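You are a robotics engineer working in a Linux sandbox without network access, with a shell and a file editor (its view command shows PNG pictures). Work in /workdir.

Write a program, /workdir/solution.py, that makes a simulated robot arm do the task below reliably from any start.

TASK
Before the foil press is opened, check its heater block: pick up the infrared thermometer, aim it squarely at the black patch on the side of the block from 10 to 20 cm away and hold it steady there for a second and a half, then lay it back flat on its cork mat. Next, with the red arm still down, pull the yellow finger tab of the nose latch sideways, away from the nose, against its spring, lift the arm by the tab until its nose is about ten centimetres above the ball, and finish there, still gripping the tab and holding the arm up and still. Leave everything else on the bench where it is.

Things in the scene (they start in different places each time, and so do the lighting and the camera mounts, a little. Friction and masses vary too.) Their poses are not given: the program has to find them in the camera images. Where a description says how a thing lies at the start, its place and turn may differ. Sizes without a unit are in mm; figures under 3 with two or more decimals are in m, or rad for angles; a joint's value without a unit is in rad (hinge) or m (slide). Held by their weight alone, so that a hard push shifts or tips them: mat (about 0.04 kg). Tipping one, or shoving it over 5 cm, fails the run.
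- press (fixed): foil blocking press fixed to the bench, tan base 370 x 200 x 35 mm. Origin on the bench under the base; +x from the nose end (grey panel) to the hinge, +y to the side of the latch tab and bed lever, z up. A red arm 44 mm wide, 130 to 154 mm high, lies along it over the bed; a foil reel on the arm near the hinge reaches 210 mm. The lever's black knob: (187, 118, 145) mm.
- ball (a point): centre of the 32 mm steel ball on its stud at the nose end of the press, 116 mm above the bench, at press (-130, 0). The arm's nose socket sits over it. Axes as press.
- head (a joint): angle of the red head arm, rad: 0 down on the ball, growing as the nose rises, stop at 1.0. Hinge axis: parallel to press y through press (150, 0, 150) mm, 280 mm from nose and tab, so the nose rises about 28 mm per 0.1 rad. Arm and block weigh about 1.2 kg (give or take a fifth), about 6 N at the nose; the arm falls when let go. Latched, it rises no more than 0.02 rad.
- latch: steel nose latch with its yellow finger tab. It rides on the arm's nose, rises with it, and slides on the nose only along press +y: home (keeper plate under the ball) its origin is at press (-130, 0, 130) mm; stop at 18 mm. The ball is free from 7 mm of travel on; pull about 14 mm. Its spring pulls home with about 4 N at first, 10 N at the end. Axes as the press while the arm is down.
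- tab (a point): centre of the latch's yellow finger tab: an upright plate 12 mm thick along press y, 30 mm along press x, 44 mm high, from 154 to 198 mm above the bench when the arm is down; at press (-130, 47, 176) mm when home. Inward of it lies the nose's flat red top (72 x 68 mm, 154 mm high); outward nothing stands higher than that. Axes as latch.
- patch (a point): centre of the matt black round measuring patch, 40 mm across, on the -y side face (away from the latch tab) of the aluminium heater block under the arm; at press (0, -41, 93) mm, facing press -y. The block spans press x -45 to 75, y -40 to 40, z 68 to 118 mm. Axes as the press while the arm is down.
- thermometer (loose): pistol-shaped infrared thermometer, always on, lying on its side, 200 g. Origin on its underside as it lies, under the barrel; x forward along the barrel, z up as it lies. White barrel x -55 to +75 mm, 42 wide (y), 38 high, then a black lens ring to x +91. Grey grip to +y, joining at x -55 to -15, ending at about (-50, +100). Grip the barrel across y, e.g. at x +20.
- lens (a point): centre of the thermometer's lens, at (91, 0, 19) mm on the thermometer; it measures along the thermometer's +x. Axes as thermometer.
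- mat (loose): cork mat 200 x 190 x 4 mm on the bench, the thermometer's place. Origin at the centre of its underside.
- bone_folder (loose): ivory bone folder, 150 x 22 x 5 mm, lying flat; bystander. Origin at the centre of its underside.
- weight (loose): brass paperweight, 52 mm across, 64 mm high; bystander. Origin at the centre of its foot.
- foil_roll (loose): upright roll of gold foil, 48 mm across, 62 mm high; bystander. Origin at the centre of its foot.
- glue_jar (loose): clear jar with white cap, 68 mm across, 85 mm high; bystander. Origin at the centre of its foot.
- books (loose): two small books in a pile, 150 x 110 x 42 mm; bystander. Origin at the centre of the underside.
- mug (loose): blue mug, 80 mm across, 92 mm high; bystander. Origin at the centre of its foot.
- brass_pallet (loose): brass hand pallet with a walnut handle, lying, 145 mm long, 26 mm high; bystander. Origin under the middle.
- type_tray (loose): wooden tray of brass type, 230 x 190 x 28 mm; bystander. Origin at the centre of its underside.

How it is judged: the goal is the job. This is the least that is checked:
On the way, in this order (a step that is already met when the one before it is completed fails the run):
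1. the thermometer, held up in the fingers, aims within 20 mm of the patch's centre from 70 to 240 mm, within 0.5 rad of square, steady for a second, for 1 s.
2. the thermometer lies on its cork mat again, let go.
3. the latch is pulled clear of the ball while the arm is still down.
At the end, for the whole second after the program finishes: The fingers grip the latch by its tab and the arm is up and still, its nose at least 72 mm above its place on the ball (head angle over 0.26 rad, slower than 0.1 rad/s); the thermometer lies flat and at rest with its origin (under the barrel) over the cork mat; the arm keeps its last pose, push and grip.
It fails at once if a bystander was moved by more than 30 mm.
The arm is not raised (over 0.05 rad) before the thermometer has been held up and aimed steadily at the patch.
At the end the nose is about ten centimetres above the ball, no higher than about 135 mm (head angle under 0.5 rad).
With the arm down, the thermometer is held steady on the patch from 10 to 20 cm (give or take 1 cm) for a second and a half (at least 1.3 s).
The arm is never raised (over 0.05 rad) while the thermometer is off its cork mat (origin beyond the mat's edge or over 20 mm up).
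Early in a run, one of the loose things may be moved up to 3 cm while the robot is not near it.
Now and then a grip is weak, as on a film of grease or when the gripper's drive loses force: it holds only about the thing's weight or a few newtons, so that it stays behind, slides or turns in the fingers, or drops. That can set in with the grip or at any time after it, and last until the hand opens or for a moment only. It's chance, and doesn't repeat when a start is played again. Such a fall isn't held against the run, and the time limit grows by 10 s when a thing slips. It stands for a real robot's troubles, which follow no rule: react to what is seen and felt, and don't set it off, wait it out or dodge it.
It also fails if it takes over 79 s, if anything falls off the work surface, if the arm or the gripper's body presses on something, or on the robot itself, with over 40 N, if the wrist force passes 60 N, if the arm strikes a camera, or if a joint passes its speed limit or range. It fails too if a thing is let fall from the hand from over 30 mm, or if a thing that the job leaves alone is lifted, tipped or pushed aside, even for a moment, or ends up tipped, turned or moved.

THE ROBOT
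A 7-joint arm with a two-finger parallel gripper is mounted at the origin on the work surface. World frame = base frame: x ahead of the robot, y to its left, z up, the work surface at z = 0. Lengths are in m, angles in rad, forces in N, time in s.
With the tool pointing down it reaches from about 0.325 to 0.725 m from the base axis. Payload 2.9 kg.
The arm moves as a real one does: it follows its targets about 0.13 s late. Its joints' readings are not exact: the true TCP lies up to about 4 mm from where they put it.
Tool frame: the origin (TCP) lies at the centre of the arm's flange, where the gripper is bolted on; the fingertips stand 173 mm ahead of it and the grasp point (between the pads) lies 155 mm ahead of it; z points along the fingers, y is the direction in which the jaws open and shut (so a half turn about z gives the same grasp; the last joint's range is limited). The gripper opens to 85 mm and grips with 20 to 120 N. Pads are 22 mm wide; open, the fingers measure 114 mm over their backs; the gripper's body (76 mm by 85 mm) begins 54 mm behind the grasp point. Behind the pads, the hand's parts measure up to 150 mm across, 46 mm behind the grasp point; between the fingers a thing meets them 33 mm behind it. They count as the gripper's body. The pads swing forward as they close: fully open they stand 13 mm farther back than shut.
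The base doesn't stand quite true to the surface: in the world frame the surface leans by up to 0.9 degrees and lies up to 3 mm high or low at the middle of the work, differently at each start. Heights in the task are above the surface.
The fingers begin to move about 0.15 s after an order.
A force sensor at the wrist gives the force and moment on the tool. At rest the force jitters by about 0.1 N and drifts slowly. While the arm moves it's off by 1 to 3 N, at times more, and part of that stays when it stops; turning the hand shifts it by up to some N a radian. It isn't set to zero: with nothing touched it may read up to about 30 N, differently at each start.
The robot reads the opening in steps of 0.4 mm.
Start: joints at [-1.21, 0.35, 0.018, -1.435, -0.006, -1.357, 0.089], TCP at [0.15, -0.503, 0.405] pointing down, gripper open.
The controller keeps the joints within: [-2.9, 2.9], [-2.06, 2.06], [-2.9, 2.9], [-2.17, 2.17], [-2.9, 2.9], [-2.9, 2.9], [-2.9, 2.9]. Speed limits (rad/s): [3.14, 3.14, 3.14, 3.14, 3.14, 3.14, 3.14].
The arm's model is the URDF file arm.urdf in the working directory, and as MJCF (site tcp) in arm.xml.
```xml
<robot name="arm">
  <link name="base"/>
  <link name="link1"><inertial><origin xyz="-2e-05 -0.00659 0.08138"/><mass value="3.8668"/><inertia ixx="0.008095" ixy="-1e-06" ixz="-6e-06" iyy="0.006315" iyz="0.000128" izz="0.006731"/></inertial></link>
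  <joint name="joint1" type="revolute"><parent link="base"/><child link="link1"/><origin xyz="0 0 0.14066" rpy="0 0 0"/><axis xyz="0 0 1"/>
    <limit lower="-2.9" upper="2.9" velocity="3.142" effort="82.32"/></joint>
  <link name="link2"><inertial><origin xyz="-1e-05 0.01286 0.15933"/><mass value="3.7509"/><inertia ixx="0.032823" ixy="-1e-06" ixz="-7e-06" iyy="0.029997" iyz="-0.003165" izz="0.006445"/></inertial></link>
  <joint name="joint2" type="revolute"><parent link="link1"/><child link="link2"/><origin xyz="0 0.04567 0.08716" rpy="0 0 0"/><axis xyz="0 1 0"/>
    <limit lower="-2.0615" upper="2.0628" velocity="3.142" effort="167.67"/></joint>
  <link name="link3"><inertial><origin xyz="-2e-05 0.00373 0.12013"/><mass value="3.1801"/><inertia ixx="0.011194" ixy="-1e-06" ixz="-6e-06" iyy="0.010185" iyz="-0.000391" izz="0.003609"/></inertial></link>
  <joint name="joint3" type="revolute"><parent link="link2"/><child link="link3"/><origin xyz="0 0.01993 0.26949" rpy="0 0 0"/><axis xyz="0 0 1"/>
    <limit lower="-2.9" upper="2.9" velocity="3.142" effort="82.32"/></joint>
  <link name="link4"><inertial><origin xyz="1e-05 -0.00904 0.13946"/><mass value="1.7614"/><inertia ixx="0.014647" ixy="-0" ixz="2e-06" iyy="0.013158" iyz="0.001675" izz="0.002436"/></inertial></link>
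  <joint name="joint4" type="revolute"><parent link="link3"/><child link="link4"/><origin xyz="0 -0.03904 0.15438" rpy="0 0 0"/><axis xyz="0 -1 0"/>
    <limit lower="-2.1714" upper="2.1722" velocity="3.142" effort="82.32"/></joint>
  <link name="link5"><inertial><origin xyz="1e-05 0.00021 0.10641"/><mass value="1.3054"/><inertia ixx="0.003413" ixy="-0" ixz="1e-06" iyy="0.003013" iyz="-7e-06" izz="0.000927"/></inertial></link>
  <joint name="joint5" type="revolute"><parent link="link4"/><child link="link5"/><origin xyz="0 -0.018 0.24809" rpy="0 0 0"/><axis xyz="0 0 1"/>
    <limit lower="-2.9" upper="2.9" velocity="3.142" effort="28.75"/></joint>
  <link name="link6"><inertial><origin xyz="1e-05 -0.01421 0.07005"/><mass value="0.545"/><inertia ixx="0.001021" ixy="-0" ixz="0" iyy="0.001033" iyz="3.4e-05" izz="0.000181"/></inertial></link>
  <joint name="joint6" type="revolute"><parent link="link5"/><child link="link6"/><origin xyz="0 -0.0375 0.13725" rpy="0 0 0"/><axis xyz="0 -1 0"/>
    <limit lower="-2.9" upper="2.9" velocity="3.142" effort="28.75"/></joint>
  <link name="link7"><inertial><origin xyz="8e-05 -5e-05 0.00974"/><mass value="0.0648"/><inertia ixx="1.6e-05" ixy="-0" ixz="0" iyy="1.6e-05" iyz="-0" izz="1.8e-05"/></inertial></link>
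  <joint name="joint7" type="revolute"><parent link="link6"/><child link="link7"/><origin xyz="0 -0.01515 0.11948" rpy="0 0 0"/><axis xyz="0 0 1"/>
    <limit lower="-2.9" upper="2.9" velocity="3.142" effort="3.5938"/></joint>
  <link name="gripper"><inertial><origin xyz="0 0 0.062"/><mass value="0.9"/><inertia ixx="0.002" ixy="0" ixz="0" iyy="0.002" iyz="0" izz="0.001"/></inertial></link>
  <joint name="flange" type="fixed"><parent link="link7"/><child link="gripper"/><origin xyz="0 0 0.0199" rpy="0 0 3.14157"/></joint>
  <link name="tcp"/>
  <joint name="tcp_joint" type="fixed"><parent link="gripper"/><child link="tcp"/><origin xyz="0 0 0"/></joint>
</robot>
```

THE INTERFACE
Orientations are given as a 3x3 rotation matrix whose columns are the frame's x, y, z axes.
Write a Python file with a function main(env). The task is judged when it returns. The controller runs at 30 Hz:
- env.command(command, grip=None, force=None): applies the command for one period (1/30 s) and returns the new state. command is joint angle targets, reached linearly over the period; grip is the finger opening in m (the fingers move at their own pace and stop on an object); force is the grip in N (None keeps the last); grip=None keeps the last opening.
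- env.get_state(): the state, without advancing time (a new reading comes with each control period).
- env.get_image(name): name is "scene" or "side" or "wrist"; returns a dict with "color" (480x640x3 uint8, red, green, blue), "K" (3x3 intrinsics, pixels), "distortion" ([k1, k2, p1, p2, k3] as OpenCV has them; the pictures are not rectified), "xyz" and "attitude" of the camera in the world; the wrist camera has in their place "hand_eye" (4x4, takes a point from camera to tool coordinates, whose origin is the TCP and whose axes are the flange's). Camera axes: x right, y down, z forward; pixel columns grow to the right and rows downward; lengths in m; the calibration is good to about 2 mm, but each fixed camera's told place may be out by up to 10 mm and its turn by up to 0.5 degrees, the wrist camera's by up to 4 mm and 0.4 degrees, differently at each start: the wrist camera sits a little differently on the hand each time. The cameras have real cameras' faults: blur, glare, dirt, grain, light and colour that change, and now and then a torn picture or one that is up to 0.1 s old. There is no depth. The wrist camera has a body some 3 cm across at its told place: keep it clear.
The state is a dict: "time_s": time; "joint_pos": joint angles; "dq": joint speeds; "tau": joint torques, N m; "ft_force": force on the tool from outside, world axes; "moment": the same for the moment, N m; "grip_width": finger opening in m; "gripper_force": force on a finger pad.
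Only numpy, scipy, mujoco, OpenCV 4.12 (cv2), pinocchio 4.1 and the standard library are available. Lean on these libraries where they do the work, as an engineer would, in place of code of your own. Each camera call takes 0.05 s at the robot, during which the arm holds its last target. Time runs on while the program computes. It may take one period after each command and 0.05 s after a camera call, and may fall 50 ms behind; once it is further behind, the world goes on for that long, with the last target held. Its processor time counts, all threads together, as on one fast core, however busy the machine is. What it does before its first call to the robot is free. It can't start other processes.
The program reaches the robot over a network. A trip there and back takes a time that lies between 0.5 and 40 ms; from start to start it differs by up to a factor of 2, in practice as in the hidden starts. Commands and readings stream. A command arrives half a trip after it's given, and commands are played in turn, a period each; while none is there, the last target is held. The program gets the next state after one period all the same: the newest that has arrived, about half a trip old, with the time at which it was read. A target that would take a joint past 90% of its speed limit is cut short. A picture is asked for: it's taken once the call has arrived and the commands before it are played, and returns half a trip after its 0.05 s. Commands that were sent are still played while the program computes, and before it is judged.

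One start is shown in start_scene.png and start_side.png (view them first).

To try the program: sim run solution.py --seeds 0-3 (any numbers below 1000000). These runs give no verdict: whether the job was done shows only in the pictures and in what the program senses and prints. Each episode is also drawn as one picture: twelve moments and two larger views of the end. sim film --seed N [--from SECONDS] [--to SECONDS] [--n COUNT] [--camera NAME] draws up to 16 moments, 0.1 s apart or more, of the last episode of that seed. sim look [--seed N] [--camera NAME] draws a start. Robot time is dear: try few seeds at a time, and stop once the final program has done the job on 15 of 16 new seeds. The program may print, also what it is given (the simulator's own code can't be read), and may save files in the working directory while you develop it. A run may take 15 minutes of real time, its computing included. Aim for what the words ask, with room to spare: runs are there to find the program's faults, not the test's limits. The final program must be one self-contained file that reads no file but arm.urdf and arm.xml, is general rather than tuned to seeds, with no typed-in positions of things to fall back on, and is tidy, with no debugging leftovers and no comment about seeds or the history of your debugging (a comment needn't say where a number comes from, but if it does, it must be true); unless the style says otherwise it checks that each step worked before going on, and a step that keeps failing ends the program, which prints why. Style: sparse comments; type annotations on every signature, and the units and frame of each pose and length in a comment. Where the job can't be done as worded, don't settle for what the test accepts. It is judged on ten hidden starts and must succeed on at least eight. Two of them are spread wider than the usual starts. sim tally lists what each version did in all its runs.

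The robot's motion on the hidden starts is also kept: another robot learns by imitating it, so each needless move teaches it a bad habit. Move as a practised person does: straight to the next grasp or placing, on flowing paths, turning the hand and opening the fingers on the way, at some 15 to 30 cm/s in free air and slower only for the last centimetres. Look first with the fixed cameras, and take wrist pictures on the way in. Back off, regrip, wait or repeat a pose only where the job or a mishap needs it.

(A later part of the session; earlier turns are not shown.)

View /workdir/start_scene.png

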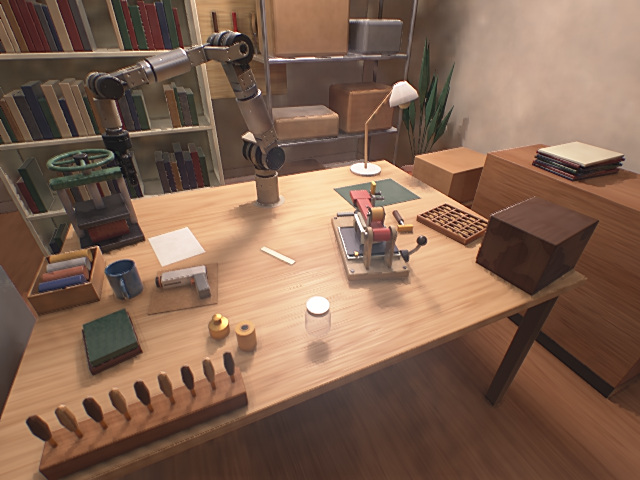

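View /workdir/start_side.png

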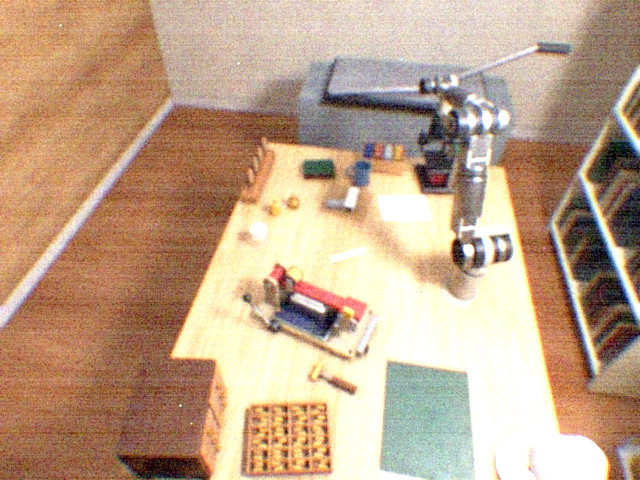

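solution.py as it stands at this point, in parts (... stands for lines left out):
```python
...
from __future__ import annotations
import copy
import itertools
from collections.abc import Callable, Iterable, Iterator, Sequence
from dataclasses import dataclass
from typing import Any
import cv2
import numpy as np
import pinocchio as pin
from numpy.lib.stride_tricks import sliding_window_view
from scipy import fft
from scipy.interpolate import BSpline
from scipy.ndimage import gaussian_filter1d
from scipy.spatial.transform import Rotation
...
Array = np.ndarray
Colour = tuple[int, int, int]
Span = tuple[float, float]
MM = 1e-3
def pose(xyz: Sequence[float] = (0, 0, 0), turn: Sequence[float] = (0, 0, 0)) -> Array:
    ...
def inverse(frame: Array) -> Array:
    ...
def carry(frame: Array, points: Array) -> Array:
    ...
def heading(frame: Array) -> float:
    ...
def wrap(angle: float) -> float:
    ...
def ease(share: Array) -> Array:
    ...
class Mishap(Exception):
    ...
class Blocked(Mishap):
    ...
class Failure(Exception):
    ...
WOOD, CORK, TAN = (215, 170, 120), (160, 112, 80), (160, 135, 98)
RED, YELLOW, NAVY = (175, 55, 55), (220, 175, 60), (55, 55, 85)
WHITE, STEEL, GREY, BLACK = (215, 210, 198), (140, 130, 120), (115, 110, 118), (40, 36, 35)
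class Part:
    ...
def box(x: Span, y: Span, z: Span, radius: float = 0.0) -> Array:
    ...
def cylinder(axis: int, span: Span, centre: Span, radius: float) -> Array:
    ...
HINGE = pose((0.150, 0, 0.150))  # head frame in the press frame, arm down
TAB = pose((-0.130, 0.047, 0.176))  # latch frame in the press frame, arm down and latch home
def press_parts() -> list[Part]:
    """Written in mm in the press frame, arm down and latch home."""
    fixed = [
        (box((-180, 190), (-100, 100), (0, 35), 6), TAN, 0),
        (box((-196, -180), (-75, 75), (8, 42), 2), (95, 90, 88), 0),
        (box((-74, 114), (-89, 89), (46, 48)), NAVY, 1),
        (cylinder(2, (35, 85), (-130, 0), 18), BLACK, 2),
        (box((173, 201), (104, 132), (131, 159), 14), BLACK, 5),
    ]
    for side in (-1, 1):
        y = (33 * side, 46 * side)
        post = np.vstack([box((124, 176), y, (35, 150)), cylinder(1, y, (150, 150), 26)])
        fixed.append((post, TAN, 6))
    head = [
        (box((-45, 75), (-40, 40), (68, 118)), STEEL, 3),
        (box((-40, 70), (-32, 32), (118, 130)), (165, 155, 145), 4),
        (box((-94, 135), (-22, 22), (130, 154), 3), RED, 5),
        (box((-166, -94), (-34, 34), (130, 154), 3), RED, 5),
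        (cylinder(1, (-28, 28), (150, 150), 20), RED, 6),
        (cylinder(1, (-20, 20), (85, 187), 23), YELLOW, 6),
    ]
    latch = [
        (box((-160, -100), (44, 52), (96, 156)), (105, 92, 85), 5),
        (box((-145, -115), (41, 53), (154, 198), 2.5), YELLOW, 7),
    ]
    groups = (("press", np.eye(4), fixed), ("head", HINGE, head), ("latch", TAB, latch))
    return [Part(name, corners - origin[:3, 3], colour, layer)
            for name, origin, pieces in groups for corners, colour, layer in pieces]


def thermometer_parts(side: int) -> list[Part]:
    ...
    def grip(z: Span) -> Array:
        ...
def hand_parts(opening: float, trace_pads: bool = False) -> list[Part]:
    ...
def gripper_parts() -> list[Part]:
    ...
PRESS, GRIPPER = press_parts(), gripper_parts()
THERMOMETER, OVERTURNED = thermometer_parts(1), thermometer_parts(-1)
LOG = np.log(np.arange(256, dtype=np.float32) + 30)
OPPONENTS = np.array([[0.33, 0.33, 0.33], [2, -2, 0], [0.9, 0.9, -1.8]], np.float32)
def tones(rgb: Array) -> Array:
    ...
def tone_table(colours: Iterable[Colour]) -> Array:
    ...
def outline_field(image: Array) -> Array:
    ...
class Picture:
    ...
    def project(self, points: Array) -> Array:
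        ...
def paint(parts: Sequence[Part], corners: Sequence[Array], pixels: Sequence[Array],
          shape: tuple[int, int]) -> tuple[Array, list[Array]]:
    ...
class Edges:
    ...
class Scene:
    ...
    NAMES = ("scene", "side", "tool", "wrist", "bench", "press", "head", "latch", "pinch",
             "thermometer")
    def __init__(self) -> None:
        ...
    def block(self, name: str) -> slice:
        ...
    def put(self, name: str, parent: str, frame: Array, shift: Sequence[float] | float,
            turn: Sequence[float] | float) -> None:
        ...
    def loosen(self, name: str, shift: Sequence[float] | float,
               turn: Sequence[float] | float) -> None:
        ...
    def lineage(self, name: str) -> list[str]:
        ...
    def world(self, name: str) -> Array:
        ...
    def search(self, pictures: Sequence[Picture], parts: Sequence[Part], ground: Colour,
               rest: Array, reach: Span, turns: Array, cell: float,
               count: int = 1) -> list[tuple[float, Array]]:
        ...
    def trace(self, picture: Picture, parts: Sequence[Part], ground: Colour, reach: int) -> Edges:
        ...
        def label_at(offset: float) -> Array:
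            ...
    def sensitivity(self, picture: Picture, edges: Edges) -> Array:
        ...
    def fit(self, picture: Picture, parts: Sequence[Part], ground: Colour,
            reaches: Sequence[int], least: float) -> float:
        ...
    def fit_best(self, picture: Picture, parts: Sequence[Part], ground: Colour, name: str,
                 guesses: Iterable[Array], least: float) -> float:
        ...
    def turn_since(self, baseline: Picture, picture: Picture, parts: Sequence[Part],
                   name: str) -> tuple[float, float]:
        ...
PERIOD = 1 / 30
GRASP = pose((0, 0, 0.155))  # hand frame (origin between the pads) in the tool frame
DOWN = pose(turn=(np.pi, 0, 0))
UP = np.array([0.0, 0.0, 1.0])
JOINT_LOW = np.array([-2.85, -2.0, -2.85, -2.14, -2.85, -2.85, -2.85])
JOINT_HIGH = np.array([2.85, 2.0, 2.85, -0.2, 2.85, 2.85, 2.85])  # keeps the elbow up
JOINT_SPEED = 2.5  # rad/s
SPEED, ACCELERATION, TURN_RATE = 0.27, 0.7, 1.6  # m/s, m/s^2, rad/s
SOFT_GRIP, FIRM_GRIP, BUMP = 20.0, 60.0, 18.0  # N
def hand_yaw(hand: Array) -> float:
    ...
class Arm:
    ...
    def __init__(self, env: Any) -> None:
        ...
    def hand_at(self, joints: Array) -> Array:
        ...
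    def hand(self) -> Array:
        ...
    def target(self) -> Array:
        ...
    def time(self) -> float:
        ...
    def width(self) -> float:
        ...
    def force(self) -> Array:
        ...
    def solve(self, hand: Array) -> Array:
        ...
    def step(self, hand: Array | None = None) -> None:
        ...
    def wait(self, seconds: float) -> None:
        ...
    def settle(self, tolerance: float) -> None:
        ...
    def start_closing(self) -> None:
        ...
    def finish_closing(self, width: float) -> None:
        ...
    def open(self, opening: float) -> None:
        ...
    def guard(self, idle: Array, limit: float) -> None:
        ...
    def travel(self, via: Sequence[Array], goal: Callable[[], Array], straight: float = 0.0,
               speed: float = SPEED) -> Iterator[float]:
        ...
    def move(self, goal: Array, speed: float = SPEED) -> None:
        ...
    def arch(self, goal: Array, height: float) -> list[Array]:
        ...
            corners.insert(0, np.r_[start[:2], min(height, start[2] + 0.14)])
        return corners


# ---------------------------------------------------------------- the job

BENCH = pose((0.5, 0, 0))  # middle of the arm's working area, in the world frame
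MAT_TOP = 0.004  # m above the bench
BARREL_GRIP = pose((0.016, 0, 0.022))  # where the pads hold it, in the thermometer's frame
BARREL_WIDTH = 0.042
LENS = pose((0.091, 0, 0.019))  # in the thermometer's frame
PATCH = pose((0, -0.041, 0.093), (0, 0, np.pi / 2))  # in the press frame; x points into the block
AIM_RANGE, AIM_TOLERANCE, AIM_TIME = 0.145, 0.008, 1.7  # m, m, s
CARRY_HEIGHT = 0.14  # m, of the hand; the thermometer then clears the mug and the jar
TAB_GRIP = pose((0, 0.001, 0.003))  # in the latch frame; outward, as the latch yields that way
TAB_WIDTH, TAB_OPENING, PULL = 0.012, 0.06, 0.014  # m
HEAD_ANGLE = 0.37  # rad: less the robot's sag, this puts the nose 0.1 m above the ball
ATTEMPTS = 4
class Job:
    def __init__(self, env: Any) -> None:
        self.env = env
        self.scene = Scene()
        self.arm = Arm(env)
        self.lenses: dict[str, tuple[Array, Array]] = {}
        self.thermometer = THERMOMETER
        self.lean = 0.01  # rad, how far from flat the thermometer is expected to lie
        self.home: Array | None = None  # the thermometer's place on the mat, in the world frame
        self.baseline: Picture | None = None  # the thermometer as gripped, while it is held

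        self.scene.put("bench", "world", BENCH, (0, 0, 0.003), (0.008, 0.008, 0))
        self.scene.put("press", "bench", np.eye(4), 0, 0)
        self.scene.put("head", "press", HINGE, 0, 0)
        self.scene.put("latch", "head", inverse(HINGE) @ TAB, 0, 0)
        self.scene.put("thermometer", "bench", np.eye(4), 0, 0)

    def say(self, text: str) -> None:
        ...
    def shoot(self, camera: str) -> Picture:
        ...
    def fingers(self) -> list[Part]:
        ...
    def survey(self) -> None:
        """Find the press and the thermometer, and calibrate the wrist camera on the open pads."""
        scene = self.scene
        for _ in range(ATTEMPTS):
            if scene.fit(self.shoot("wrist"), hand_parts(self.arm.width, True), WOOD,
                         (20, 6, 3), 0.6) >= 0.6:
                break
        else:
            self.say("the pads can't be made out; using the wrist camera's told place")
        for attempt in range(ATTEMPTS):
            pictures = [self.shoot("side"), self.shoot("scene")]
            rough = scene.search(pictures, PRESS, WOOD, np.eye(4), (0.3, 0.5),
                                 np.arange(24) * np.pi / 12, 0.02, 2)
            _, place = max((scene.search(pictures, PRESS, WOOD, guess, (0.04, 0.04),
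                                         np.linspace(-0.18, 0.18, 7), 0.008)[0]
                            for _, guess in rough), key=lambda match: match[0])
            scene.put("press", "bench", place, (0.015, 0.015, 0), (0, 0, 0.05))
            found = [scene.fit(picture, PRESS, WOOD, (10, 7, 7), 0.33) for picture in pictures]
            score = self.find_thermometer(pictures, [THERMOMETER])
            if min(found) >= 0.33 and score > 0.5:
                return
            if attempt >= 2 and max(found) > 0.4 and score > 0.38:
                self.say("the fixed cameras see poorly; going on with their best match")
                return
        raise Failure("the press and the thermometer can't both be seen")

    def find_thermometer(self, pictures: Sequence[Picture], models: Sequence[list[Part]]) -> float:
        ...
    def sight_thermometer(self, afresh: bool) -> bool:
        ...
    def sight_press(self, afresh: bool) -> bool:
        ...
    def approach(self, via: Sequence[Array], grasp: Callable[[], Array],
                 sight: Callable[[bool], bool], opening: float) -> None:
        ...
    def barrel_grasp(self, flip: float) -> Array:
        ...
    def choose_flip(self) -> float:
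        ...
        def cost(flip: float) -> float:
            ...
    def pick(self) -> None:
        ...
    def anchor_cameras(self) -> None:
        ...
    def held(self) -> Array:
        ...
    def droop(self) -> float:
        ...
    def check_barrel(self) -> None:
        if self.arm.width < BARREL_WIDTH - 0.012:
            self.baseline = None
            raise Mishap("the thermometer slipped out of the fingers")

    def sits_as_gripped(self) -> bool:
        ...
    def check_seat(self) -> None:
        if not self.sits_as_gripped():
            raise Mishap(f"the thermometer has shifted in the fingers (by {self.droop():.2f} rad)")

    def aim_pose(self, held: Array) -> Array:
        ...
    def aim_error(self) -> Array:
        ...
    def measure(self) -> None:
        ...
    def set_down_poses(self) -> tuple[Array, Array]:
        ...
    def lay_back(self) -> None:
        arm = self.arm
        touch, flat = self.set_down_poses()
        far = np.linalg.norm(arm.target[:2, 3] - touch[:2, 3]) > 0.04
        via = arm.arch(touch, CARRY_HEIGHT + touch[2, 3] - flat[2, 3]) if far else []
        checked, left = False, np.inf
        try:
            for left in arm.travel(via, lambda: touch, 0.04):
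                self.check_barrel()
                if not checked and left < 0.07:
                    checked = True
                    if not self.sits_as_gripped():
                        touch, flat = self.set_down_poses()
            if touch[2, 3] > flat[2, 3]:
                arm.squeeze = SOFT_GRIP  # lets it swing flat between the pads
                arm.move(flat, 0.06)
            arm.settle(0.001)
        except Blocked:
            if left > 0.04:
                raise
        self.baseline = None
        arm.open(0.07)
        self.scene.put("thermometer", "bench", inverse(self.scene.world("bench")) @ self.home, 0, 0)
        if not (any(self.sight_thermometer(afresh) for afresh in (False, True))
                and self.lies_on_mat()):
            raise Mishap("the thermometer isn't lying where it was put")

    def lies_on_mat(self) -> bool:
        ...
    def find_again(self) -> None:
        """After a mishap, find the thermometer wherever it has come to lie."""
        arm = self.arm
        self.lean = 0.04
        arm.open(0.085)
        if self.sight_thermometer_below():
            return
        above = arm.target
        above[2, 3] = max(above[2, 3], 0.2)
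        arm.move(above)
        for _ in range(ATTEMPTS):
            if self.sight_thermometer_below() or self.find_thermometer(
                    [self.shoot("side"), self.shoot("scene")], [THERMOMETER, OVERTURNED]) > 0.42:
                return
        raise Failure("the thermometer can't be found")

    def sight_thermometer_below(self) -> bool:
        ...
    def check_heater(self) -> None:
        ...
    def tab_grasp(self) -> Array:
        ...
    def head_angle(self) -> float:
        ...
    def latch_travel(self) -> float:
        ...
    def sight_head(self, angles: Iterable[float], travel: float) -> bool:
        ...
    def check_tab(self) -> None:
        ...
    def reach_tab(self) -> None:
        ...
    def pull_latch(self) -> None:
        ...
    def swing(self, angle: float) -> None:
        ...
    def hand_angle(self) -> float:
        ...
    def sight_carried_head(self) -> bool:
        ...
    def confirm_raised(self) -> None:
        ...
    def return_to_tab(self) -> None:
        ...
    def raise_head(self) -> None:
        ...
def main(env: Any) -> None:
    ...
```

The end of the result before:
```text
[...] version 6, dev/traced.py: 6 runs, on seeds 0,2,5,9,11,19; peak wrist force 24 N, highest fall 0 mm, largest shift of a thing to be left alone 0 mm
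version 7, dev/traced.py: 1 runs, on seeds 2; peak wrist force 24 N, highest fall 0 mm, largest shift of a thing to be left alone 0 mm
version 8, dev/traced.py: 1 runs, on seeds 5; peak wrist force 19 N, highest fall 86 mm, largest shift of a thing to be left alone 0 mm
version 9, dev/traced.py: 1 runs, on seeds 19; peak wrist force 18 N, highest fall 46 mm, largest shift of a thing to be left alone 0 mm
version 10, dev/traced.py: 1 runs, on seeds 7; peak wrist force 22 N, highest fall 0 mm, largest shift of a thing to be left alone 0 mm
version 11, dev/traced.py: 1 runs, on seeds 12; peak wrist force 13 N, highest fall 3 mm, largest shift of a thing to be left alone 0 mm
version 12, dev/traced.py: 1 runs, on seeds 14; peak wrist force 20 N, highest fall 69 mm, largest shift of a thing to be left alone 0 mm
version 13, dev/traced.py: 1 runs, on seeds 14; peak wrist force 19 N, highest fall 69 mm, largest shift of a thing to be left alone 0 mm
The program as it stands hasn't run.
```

```bash
cd /workdir && sed -n 305,365p dev/p2_task.py
```

```bash
cd /workdir/dev && export OMP_NUM_THREADS=1 OPENBLAS_NUM_THREADS=1; cat show.py sv.py bias.py; python show.py 14 | cut -c1-220
```

```text
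            _, place = scene.search([picture], PRESS, WOOD, old, (0.03, 0.03), np.zeros(1), 0.004)[0]
        scene.put("press", "bench", place, 0.006, (0.004, 0.004, 0.02))
        if scene.fit(picture, PRESS + self.fingers(), WOOD, (14, 6, 3), 0.33) < 0.33:
            scene.poses["press"] = old
            return False
        return True

    def approach(self, via: Sequence[Array], grasp: Callable[[], Array],
                 sight: Callable[[bool], bool], opening: float) -> None:
        """Go to `grasp()`, correcting it from wrist pictures on the way in."""
        goal, heights, marks = grasp(), [], [0.14, 0.05]  # m of way left at each picture
        self.arm.opening = opening
        for left in self.arm.travel(via, lambda: goal, 0.05):
            if not marks or left > marks[0]:
                continue
            marks = [mark for mark in marks if mark < left]
            seen = sight(not heights)
            if not seen and not marks:
                seen = any(sight(True) for _ in range(3))
                if not seen and not heights:
                    raise Mishap("the wrist camera doesn't see what is to be gripped")
            if seen:
                goal = grasp()
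                heights.append(goal[2, 3])
                goal[2, 3] = max(heights)  # a stale picture on the way down reads too low
        self.arm.settle(0.0015)

    # ------------------------------------------------------------ thermometer

    def barrel_grasp(self, flip: float) -> Array:
        """Hand pose (world) on the lying thermometer; `flip` (rad) picks one of the two."""
        return self.scene.world("thermometer") @ BARREL_GRIP @ pose(turn=flip * UP) @ DOWN

    def choose_flip(self) -> float:
        """The grasp that needs least turning of the hand and stays within the last joint's range."""
        def cost(flip: float) -> float:
            grasp = self.barrel_grasp(flip)
            aim = self.aim_pose(inverse(grasp) @ self.scene.world("thermometer"))
            yaws = [hand_yaw(p) for p in (self.arm.target, grasp, aim, grasp, self.tab_grasp())]
            twist = max(abs(hand_yaw(p) - np.arctan2(p[1, 3], p[0, 3])) for p in (grasp, aim))
            return abs(np.diff(yaws)).sum() + 20 * max(0, twist - 2.4)
        return np.pi if cost(np.pi) < cost(0) + 1 else 0.0  # pi shows the camera more of it

    def pick(self) -> None:
        arm, scene = self.arm, self.scene
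        flip = self.choose_flip()
        grasp = self.barrel_grasp(flip)
        offset = inverse(grasp) @ arm.target
        astride = abs(offset[0, 3]) < 0.03 and abs(offset[1, 3]) < 0.012 and offset[0, 0] > 0.98
        height = np.clip(arm.target[2, 3], 0.11, 0.19)
        self.approach([] if astride else arm.arch(grasp, height), lambda: self.barrel_grasp(flip),
                      self.sight_thermometer, 0.085)
        arm.start_closing()
        if self.home is None:
            self.anchor_cameras()
        lying = inverse(arm.target) @ scene.world("thermometer")
        arm.finish_closing(BARREL_WIDTH)

        # Closing centres the barrel between the pads and squares it to them.
        held = DOWN @ pose(turn=flip * UP) @ pose(turn=(0, np.arcsin(lying[2, 0]), 0))
        held[:3, 3] = lying[0, 3], 0, lying[2, 3]
```

```text
import os;os.environ['MOD']='solution'
from vtool import *
def ep(s): return pickle.load(open('/workdir/data/ep%s.pkl'%s,'rb'))
def sc(f,key='after'):
    S=Scene();S.poses=dict(f[key]);S.parents=dict(f['parents']);c=f['cov'];S.covariance=c.copy()
    if len(c)==54:
        i=np.r_[0:48,54:60];S.covariance=np.eye(60);S.covariance[np.ix_(i,i)]=c
    return S
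def best(L):
    out=[]
    for f in L['fit']:
        if out and out[-1]['t']==f['t'] and out[-1]['who']==f['who'] and out[-1]['cam']==f['cam']:
            if f['f']>out[-1]['f']: out[-1]=f
        else: out.append(f)
    return out
if __name__=='__main__':
    L=ep(sys.argv[1]);o=[]
    for f in best(L):
        S=sc(f);T=S.world('thermometer') if f['parents']['thermometer']=='bench' else inverse(S.world('tool')@GRASP)@S.world('thermometer');P=S.world('press')
        print('%5.2f %-18s %-5s %.2f'%(f['t'],f['who'],f['cam'],f['f']),'T',(T[:3,3]*1e3).round(1),np.round([T[2,0],T[2,1],heading(T)],3),'P',(P[:3,3]*1e3).round(1),pin.log3(P[:3,:3]).round(3),'tab',(S.world('latch')[:3,3]*1e3).round(1))
        p=pic(f['cam'],f['raw']);parts=[Part(*x) for x in f['parts']]
        im=overlay(S,p,parts,f['g']) if f['cam']=='wrist' else overlay(S,p,parts,f['g'],4,size=(160,120))
        cv2.putText(im,'%.1f %s %.2f'%(f['t'],f['who'],f['f']),(5,25),0,.8,(0,255,255),2);o.append(cv2.resize(im,(480,360),interpolation=cv2.INTER_AREA))
    a,b=(int(x) for x in sys.argv[2:4]) if len(sys.argv)>2 else (0,20)
    save('/tmp/a.png',tile(o[a:b],4))
import os;os.environ['MOD']='solution'
from vtool import *
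os.chdir('/workdir')
class E:
    def __init__(s,d,k):s.d=d;s.k=k;s.n=0
    def get_state(s):return s.d['state']
    def get_image(s,n):s.n+=1;return s.d[n][s.k%len(s.d[n])]
rec=[];_s=Scene.search;_f=Scene.fit
def se(self,p,parts,*a,**k):
    r=_s(self,p,parts,*a,**k);rec.append((len(parts),len(r),r[0][0]));return r
def fi(self,*a):
    r=_f(self,*a);rec.append((0,0,r));return r
Scene.search=se;Scene.fit=fi
for s in range(24):
    d=load(s);o=[]
    for k in range(3):
        rec.clear();e=E(d,k);j=Job(e);t=time.process_time();j.survey();t=time.process_time()-t
        T=j.scene.world('thermometer');P=j.scene.world('press');th=sorted(r[2] for r in rec if r[0]==6 and r[1]==1)
        o.append('%d %s %.2f/%.2f P %.3f %.3f %.3f T %.2f %.2f %.1f'%(e.n,np.round([r[2] for r in rec if r[0]==0][1:],2),th[-1],th[-2],*P[:2,3],heading(P),*T[:2,3],heading(T)))
    print(s,' | '.join(o),round(t,2))
from show import *
D=[]
for s in sys.argv[1:]:
    L=ep(s);A=[f for f in L['fit'] if f['who']=='anchor_cameras'];U=[f for f in L['fit'] if f['who']=='survey' and f['cam']!='wrist'][:2]
    D.append((sc([f for f in L['fit'] if f['who']=='sight_press'][-1]).world('press'),U,A,[pic(f['cam'],f['raw']) for f in U+A]))
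def ev(name,pp=PRESS,pr=(10,7,7),ap=THERMOMETER+GRIPPER,ar=(12,12),cams=('scene','side')):
    E=[]
    for truth,U,A,P in D:
        S=sc(U[0],'before')
        for p in P[:2]:S.fit(p,pp,WOOD,pr,0)
        T=inverse(S.world('bench'))@sc(A[0]).world('thermometer');S.put('thermometer','bench',pose((*T[:2,3],MAT_TOP),heading(T)*UP),(.004,.004,.001),(.005,.005,.03))
        S.put('tool','world',A[0]['before']['tool'],.0005,.001)
        S.fit(P[2],THERMOMETER+hand_parts(.08),CORK,(14,6,3),0)
        for p in P[3:]:
            if p.camera in cams:S.fit(p,ap,WOOD,ar,0)
        l=inverse(truth@PATCH)@S.world('press')@PATCH;E.append(np.r_[l[:3,3]*1e3,heading(l)*1e3])
    E=np.array(E);print('%-22s'%name,'mean',E.mean(0).round(1),'sd',E.std(0).round(1),'max',abs(E).max(0).round(1))
ev('now')
for c in((195,158,112),):
    pp=copy.deepcopy(PRESS);pp[0].colour=c;ev('base',pp=pp);ev('base14',pp=pp,pr=(12,12))
    pp[5].colour=pp[6].colour=c;ev('base+posts',pp=pp);ev('base+posts',pp=pp,pr=(12,12))
 0.06 survey             wrist 1.00 T [500.   0.   0.] [0. 0. 0.] P [500.   0.   0.] [0. 0. 0.] tab [370.  47. 176.]
 0.11 survey             side  0.58 T [500.   -0.   -0.7] [-0.001  0.001  0.   ] P [566.1  58.3  -0.7] [ 0.001  0.001 -0.232] tab [450.5 133.9 175.4]
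 0.17 survey             scene 0.62 T [500.   -0.   -0.3] [ 0.003 -0.001  0.   ] P [559.4  64.1  -0.2] [-0.    -0.003 -0.228] tab [442.8 139.4 175.4]
 2.18 sight_thermometer  wrist 0.74 T [ 507.  -252.5    3.1] [-0.006 -0.003  1.317] P [559.2  63.9  -0.4] [-0.002 -0.003 -0.228] tab [442.7 139.5 175. ]
 2.64 sight_thermometer  wrist 0.79 T [ 506.6 -252.7    3.6] [ 0.006 -0.006  1.312] P [559.7  64.2  -0. ] [ 0.001 -0.004 -0.228] tab [442.9 139.2 175.5]
 3.70 anchor_cameras     wrist 0.72 T [ 506.7 -251.8    2.7] [ 0.004 -0.004  1.315] P [559.7  64.4  -0.3] [ 0.003 -0.004 -0.228] tab [442.9 139.2 175.3]
 3.76 anchor_cameras     scene 0.71 T [ 506.7 -251.8    2.6] [ 0.004 -0.003  1.315] P [559.9  66.7  -0.3] [ 0.003 -0.004 -0.228] tab [443.2 141.5 175.4]
 3.82 anchor_cameras     side  0.51 T [ 506.8 -251.8    2.6] [ 0.003 -0.003  1.315] P [557.2  67.5  -1. ] [ 0.001 -0.004 -0.228] tab [440.5 142.4 174.7]
 4.91 seat 0.000         wrist 0.95 T [15.2  0.  23.1] [ 0.003 -0.    -3.142] P [557.2  67.5  -1. ] [ 0.001 -0.004 -0.228] tab [440.5 142.4 174.7]
 6.63 sight_thermometer_below wrist 0.84 T [ 493.5 -164.1    2.8] [-0.042 -0.02   1.189] P [557.2  67.4  -0.9] [ 0.001 -0.004 -0.228] tab [440.5 142.4 174.7]
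 6.72 sight_thermometer  wrist 0.84 T [ 493.5 -164.3    3.2] [-0.045 -0.024  1.188] P [557.2  67.4  -0.9] [ 0.001 -0.004 -0.228] tab [440.5 142.4 174.7]
 7.32 sight_thermometer  wrist 0.81 T [ 493.6 -164.     1.4] [-0.042 -0.03   1.187] P [557.2  67.4  -0.9] [ 0.001 -0.004 -0.228] tab [440.5 142.4 174.7]
 9.61 seat 0.000         wrist 0.94 T [15.9  0.  23.7] [-0.    -0.    -3.142] P [557.2  67.4  -0.9] [ 0.001 -0.004 -0.228] tab [440.5 142.4 174.7]
11.17 seat 0.000         wrist 0.92 T [15.9  0.  23.7] [-0.    -0.    -3.142] P [557.2  67.4  -0.9] [ 0.001 -0.004 -0.228] tab [440.5 142.4 174.7]
11.63 seat 0.000         wrist 0.92 T [15.9  0.  23.7] [-0.    -0.    -3.142] P [557.2  67.4  -0.9] [ 0.001 -0.004 -0.228] tab [440.5 142.4 174.7]
12.09 seat 0.000         wrist 0.92 T [15.9  0.  23.7] [-0.    -0.    -3.142] P [557.2  67.4  -0.9] [ 0.001 -0.004 -0.228] tab [440.5 142.4 174.7]
12.45 seat 0.000         wrist 0.92 T [15.9 -0.  23.7] [-0.    -0.    -3.142] P [557.2  67.4  -0.9] [ 0.001 -0.004 -0.228] tab [440.5 142.4 174.7]
13.24 seat 0.000         wrist 0.91 T [15.9 -0.  23.7] [-0.    -0.    -3.142] P [557.2  67.4  -0.9] [ 0.001 -0.004 -0.228] tab [440.5 142.4 174.7]
14.53 sight_thermometer  wrist 0.69 T [ 508.2 -248.3    4.8] [ 0.135 -0.003  1.309] P [557.3  67.6  -0.6] [ 0.002 -0.004 -0.228] tab [440.6 142.3 175.1]
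14.83 sight_thermometer_below wrist 0.76 T [ 506.8 -252.5    2.7] [ 0.007 -0.003  1.315] P [557.3  67.5  -0.5] [ 0.002 -0.004 -0.228] tab [440.6 142.3 175.2]
16.99 sight_press        wrist 0.46 T [ 506.8 -252.5    2.7] [ 0.008 -0.003  1.315] P [555.8  68.7  -5. ] [-0.    -0.006 -0.208] tab [437.3 141.8 170.2]
17.46 sight_press        wrist 0.52 T [ 506.9 -252.5    2.7] [ 0.008 -0.004  1.315] P [554.2  64.4  -6.7] [-0.002 -0.008 -0.227] tab [436.8 140.  168.2]
18.35 sight_press        wrist 0.55 T [ 506.9 -252.5    2.7] [ 0.008 -0.004  1.315] P [554.4  64.5  -3.3] [-0.002 -0.009 -0.227] tab [436.7 140.1 171.4]
19.68 sight_head*        wrist 0.60 T [ 506.9 -252.5    2.7] [ 0.008 -0.004  1.315] P [554.4  64.5  -3.2] [-0.003 -0.009 -0.226] tab [439.5 153.1 169.1]
21.51 sight_head*        wrist 0.58 T [ 506.9 -252.5    2.7] [ 0.008 -0.004  1.315] P [554.5  64.5  -3.1] [-0.002 -0.01  -0.227] tab [466.1 149.9 269.6]
21.82 sight_head*        wrist 0.58 T [ 506.8 -252.5    2.7] [ 0.008 -0.004  1.314] P [554.5  64.4  -3. ] [-0.002 -0.011 -0.227] tab [466.2 149.9 270.1]
```

```bash
cd /workdir/dev && export OMP_NUM_THREADS=1 OPENBLAS_NUM_THREADS=1; python - <<'P'
import re
a=open('p1_vision.py').read();b=open('p2_task.py').read()
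a=a.replace("(box((-180, 190), (-100, 100), (0, 35), 6), TAN, 0),","(box((-180, 190), (-100, 100), (0, 35), 6), (195, 158, 112), 0),")
b=b.replace("(10, 7, 7), 0.33)","(12, 12), 0.33)")
b=b.replace('''raise Mishap(f"the thermometer has shifted in the fingers (by {self.droop():.2f} rad)")''','''raise Mishap("the thermometer has shifted in the fingers")''')
b=b.replace('''        self.baseline = None
        arm.open(0.07)
''','''        self.baseline, self.lean = None, FLAT
        arm.open(0.07)
''')
b=b.replace("self.lean = 0.01  # rad, how far from flat the thermometer is expected to lie","self.lean = FLAT  # rad, how far from flat the thermometer is expected to lie")
b=b.replace("self.lean = 0.04\n","self.lean = ASKEW\n")
b=b.replace("MAT_TOP = 0.004  # m above the bench\n","MAT_TOP = 0.004  # m above the bench\nFLAT, ASKEW = 0.01, 0.04  # rad of tilt: lying on the mat, and perhaps across its edge\n")
open('p1_vision.py','w').write(a);open('p2_task.py','w').write(b)
P
cd .. && cat dev/p1_vision.py dev/p2_task.py > solution.py && cd dev && python sv.py
```

```text
0 3 [0.68 0.71] 0.81/0.42 P 0.516 0.151 -0.196 T 0.55 -0.40 0.8 | 3 [0.69 0.7 ] 0.76/0.42 P 0.518 0.151 -0.196 T 0.55 -0.40 0.9 | 3 [0.68 0.72] 0.81/0.43 P 0.516 0.151 -0.197 T 0.55 -0.40 0.9 0.25
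1 3 [0.62 0.69] 0.82/0.42 P 0.598 0.168 0.128 T 0.58 -0.41 1.6 | 3 [0.64 0.69] 0.82/0.42 P 0.598 0.168 0.128 T 0.58 -0.41 1.6 | 3 [0.63 0.62] 0.81/0.41 P 0.598 0.168 0.126 T 0.58 -0.41 1.6 0.24
2 3 [0.68 0.75] 0.82/0.46 P 0.578 0.071 -0.263 T 0.65 -0.25 0.9 | 3 [0.68 0.8 ] 0.83/0.46 P 0.577 0.071 -0.264 T 0.65 -0.25 0.9 | 3 [0.68 0.78] 0.83/0.46 P 0.577 0.071 -0.264 T 0.65 -0.25 0.9 0.25
3 3 [0.57 0.74] 0.78/0.45 P 0.516 0.210 -0.038 T 0.44 -0.24 1.4 | 3 [0.57 0.74] 0.78/0.45 P 0.516 0.210 -0.038 T 0.44 -0.24 1.4 | 3 [0.58 0.74] 0.78/0.44 P 0.516 0.210 -0.038 T 0.44 -0.24 1.4 0.36
4 3 [0.62 0.81] 0.71/0.49 P 0.592 0.133 -0.261 T 0.55 -0.24 1.4 | 3 [0.65 0.82] 0.67/0.46 P 0.591 0.133 -0.262 T 0.55 -0.24 1.4 | 3 [0.68 0.82] 0.70/0.48 P 0.591 0.133 -0.260 T 0.55 -0.24 1.4 0.37
5 3 [0.49 0.74] 0.63/0.33 P 0.559 0.259 -0.175 T 0.44 -0.20 1.0 | 3 [0.49 0.7 ] 0.63/0.32 P 0.560 0.259 -0.176 T 0.44 -0.20 1.0 | 3 [0.48 0.67] 0.61/0.34 P 0.559 0.259 -0.174 T 0.44 -0.20 1.0 0.25
6 3 [0.65 0.8 ] 0.76/0.40 P 0.585 0.152 -0.131 T 0.57 -0.33 1.9 | 3 [0.66 0.8 ] 0.74/0.38 P 0.585 0.152 -0.131 T 0.57 -0.33 1.9 | 3 [0.66 0.8 ] 0.75/0.38 P 0.585 0.152 -0.131 T 0.57 -0.33 1.9 0.25
7 3 [0.66 0.77] 0.71/0.41 P 0.525 0.206 -0.204 T 0.47 -0.35 1.5 | 3 [0.66 0.77] 0.71/0.40 P 0.525 0.206 -0.205 T 0.47 -0.35 1.5 | 3 [0.66 0.78] 0.71/0.41 P 0.525 0.207 -0.203 T 0.47 -0.35 1.5 0.25
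8 3 [0.74 0.81] 0.72/0.38 P 0.541 0.118 0.059 T 0.48 -0.30 1.2 | 3 [0.73 0.81] 0.72/0.38 P 0.541 0.118 0.059 T 0.48 -0.30 1.2 | 3 [0.73 0.81] 0.72/0.38 P 0.541 0.118 0.059 T 0.48 -0.30 1.2 0.27
9 3 [0.63 0.69] 0.69/0.42 P 0.553 0.200 0.057 T 0.59 -0.23 1.3 | 3 [0.62 0.77] 0.79/0.44 P 0.553 0.200 0.056 T 0.59 -0.23 1.3 | 3 [0.61 0.76] 0.80/0.44 P 0.553 0.200 0.056 T 0.59 -0.23 1.3 0.25
10 3 [0.69 0.64] 0.78/0.42 P 0.573 0.226 -0.238 T 0.60 -0.25 1.6 | 3 [0.7 0.6] 0.76/0.41 P 0.573 0.225 -0.237 T 0.60 -0.25 1.6 | 3 [0.69 0.65] 0.78/0.43 P 0.573 0.226 -0.238 T 0.60 -0.25 1.6 0.25
11 3 [0.65 0.79] 0.59/0.40 P 0.555 0.142 0.013 T 0.39 -0.38 1.3 | 3 [0.65 0.79] 0.52/0.36 P 0.555 0.142 0.013 T 0.38 -0.38 1.3 | 3 [0.66 0.78] 0.59/0.41 P 0.555 0.141 0.016 T 0.39 -0.38 1.3 0.24
12 3 [0.51 0.7 ] 0.75/0.38 P 0.599 0.104 0.065 T 0.53 -0.25 1.0 | 3 [0.52 0.7 ] 0.75/0.38 P 0.599 0.104 0.064 T 0.53 -0.25 1.0 | 3 [0.5  0.71] 0.77/0.39 P 0.599 0.104 0.064 T 0.53 -0.25 1.0 0.24
13 3 [0.54 0.75] 0.73/0.38 P 0.568 0.267 0.048 T 0.41 -0.44 1.6 | 3 [0.53 0.78] 0.74/0.38 P 0.568 0.267 0.048 T 0.42 -0.44 1.6 | 3 [0.54 0.76] 0.73/0.38 P 0.568 0.267 0.048 T 0.41 -0.44 1.6 0.24
14 3 [0.67 0.77] 0.81/0.44 P 0.561 0.063 -0.229 T 0.51 -0.25 1.3 | 3 [0.68 0.76] 0.80/0.41 P 0.560 0.063 -0.229 T 0.51 -0.25 1.3 | 3 [0.63 0.8 ] 0.79/0.43 P 0.559 0.064 -0.227 T 0.51 -0.25 1.3 0.24
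15 3 [0.61 0.79] 0.75/0.40 P 0.601 0.135 -0.284 T 0.49 -0.24 1.9 | 3 [0.6  0.79] 0.74/0.39 P 0.601 0.135 -0.284 T 0.49 -0.24 1.9 | 3 [0.61 0.79] 0.75/0.40 P 0.601 0.135 -0.284 T 0.49 -0.24 1.9 0.25
16 3 [0.56 0.74] 0.61/0.36 P 0.552 0.265 -0.062 T 0.51 -0.29 1.1 | 3 [0.56 0.77] 0.61/0.36 P 0.552 0.265 -0.063 T 0.51 -0.29 1.1 | 3 [0.58 0.77] 0.61/0.36 P 0.551 0.265 -0.061 T 0.52 -0.29 1.1 0.25
17 3 [0.7  0.76] 0.77/0.39 P 0.546 0.153 -0.054 T 0.57 -0.25 1.3 | 3 [0.71 0.75] 0.77/0.43 P 0.546 0.153 -0.054 T 0.57 -0.25 1.3 | 3 [0.73 0.73] 0.73/0.37 P 0.547 0.153 -0.052 T 0.57 -0.25 1.3 0.24
18 3 [0.65 0.76] 0.69/0.40 P 0.579 0.249 -0.266 T 0.53 -0.34 1.9 | 3 [0.66 0.77] 0.70/0.40 P 0.579 0.249 -0.266 T 0.53 -0.34 1.9 | 3 [0.65 0.75] 0.70/0.40 P 0.579 0.249 -0.266 T 0.53 -0.34 1.9 0.24
19 3 [0.49 0.82] 0.73/0.41 P 0.570 0.046 -0.100 T 0.43 -0.27 0.8 | 3 [0.49 0.81] 0.73/0.41 P 0.570 0.046 -0.101 T 0.43 -0.27 0.8 | 3 [0.49 0.8 ] 0.73/0.41 P 0.570 0.046 -0.101 T 0.43 -0.27 0.8 0.24
20 3 [0.6  0.78] 0.73/0.39 P 0.498 0.257 -0.058 T 0.48 -0.39 1.9 | 3 [0.61 0.8 ] 0.73/0.39 P 0.498 0.256 -0.058 T 0.48 -0.39 1.9 | 3 [0.6  0.79] 0.73/0.39 P 0.498 0.257 -0.059 T 0.48 -0.39 1.9 0.24
21 3 [0.65 0.59] 0.72/0.44 P 0.574 0.271 -0.268 T 0.50 -0.29 -1.9 | 3 [0.64 0.59] 0.72/0.46 P 0.574 0.271 -0.267 T 0.50 -0.29 -1.9 | 3 [0.65 0.58] 0.72/0.45 P 0.574 0.271 -0.267 T 0.50 -0.29 -1.9 0.25
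22 3 [0.63 0.8 ] 0.81/0.41 P 0.575 0.153 -0.004 T 0.49 -0.18 1.2 | 3 [0.64 0.79] 0.78/0.38 P 0.575 0.153 -0.004 T 0.49 -0.17 1.2 | 3 [0.63 0.77] 0.77/0.37 P 0.575 0.154 -0.004 T 0.49 -0.18 1.2 0.24
23 3 [0.68 0.83] 0.75/0.40 P 0.568 0.101 -0.120 T 0.52 -0.32 1.2 | 3 [0.66 0.82] 0.74/0.40 P 0.568 0.101 -0.120 T 0.52 -0.32 1.2 | 3 [0.66 0.82] 0.75/0.40 P 0.568 0.101 -0.120 T 0.52 -0.32 1.2 0.25
```

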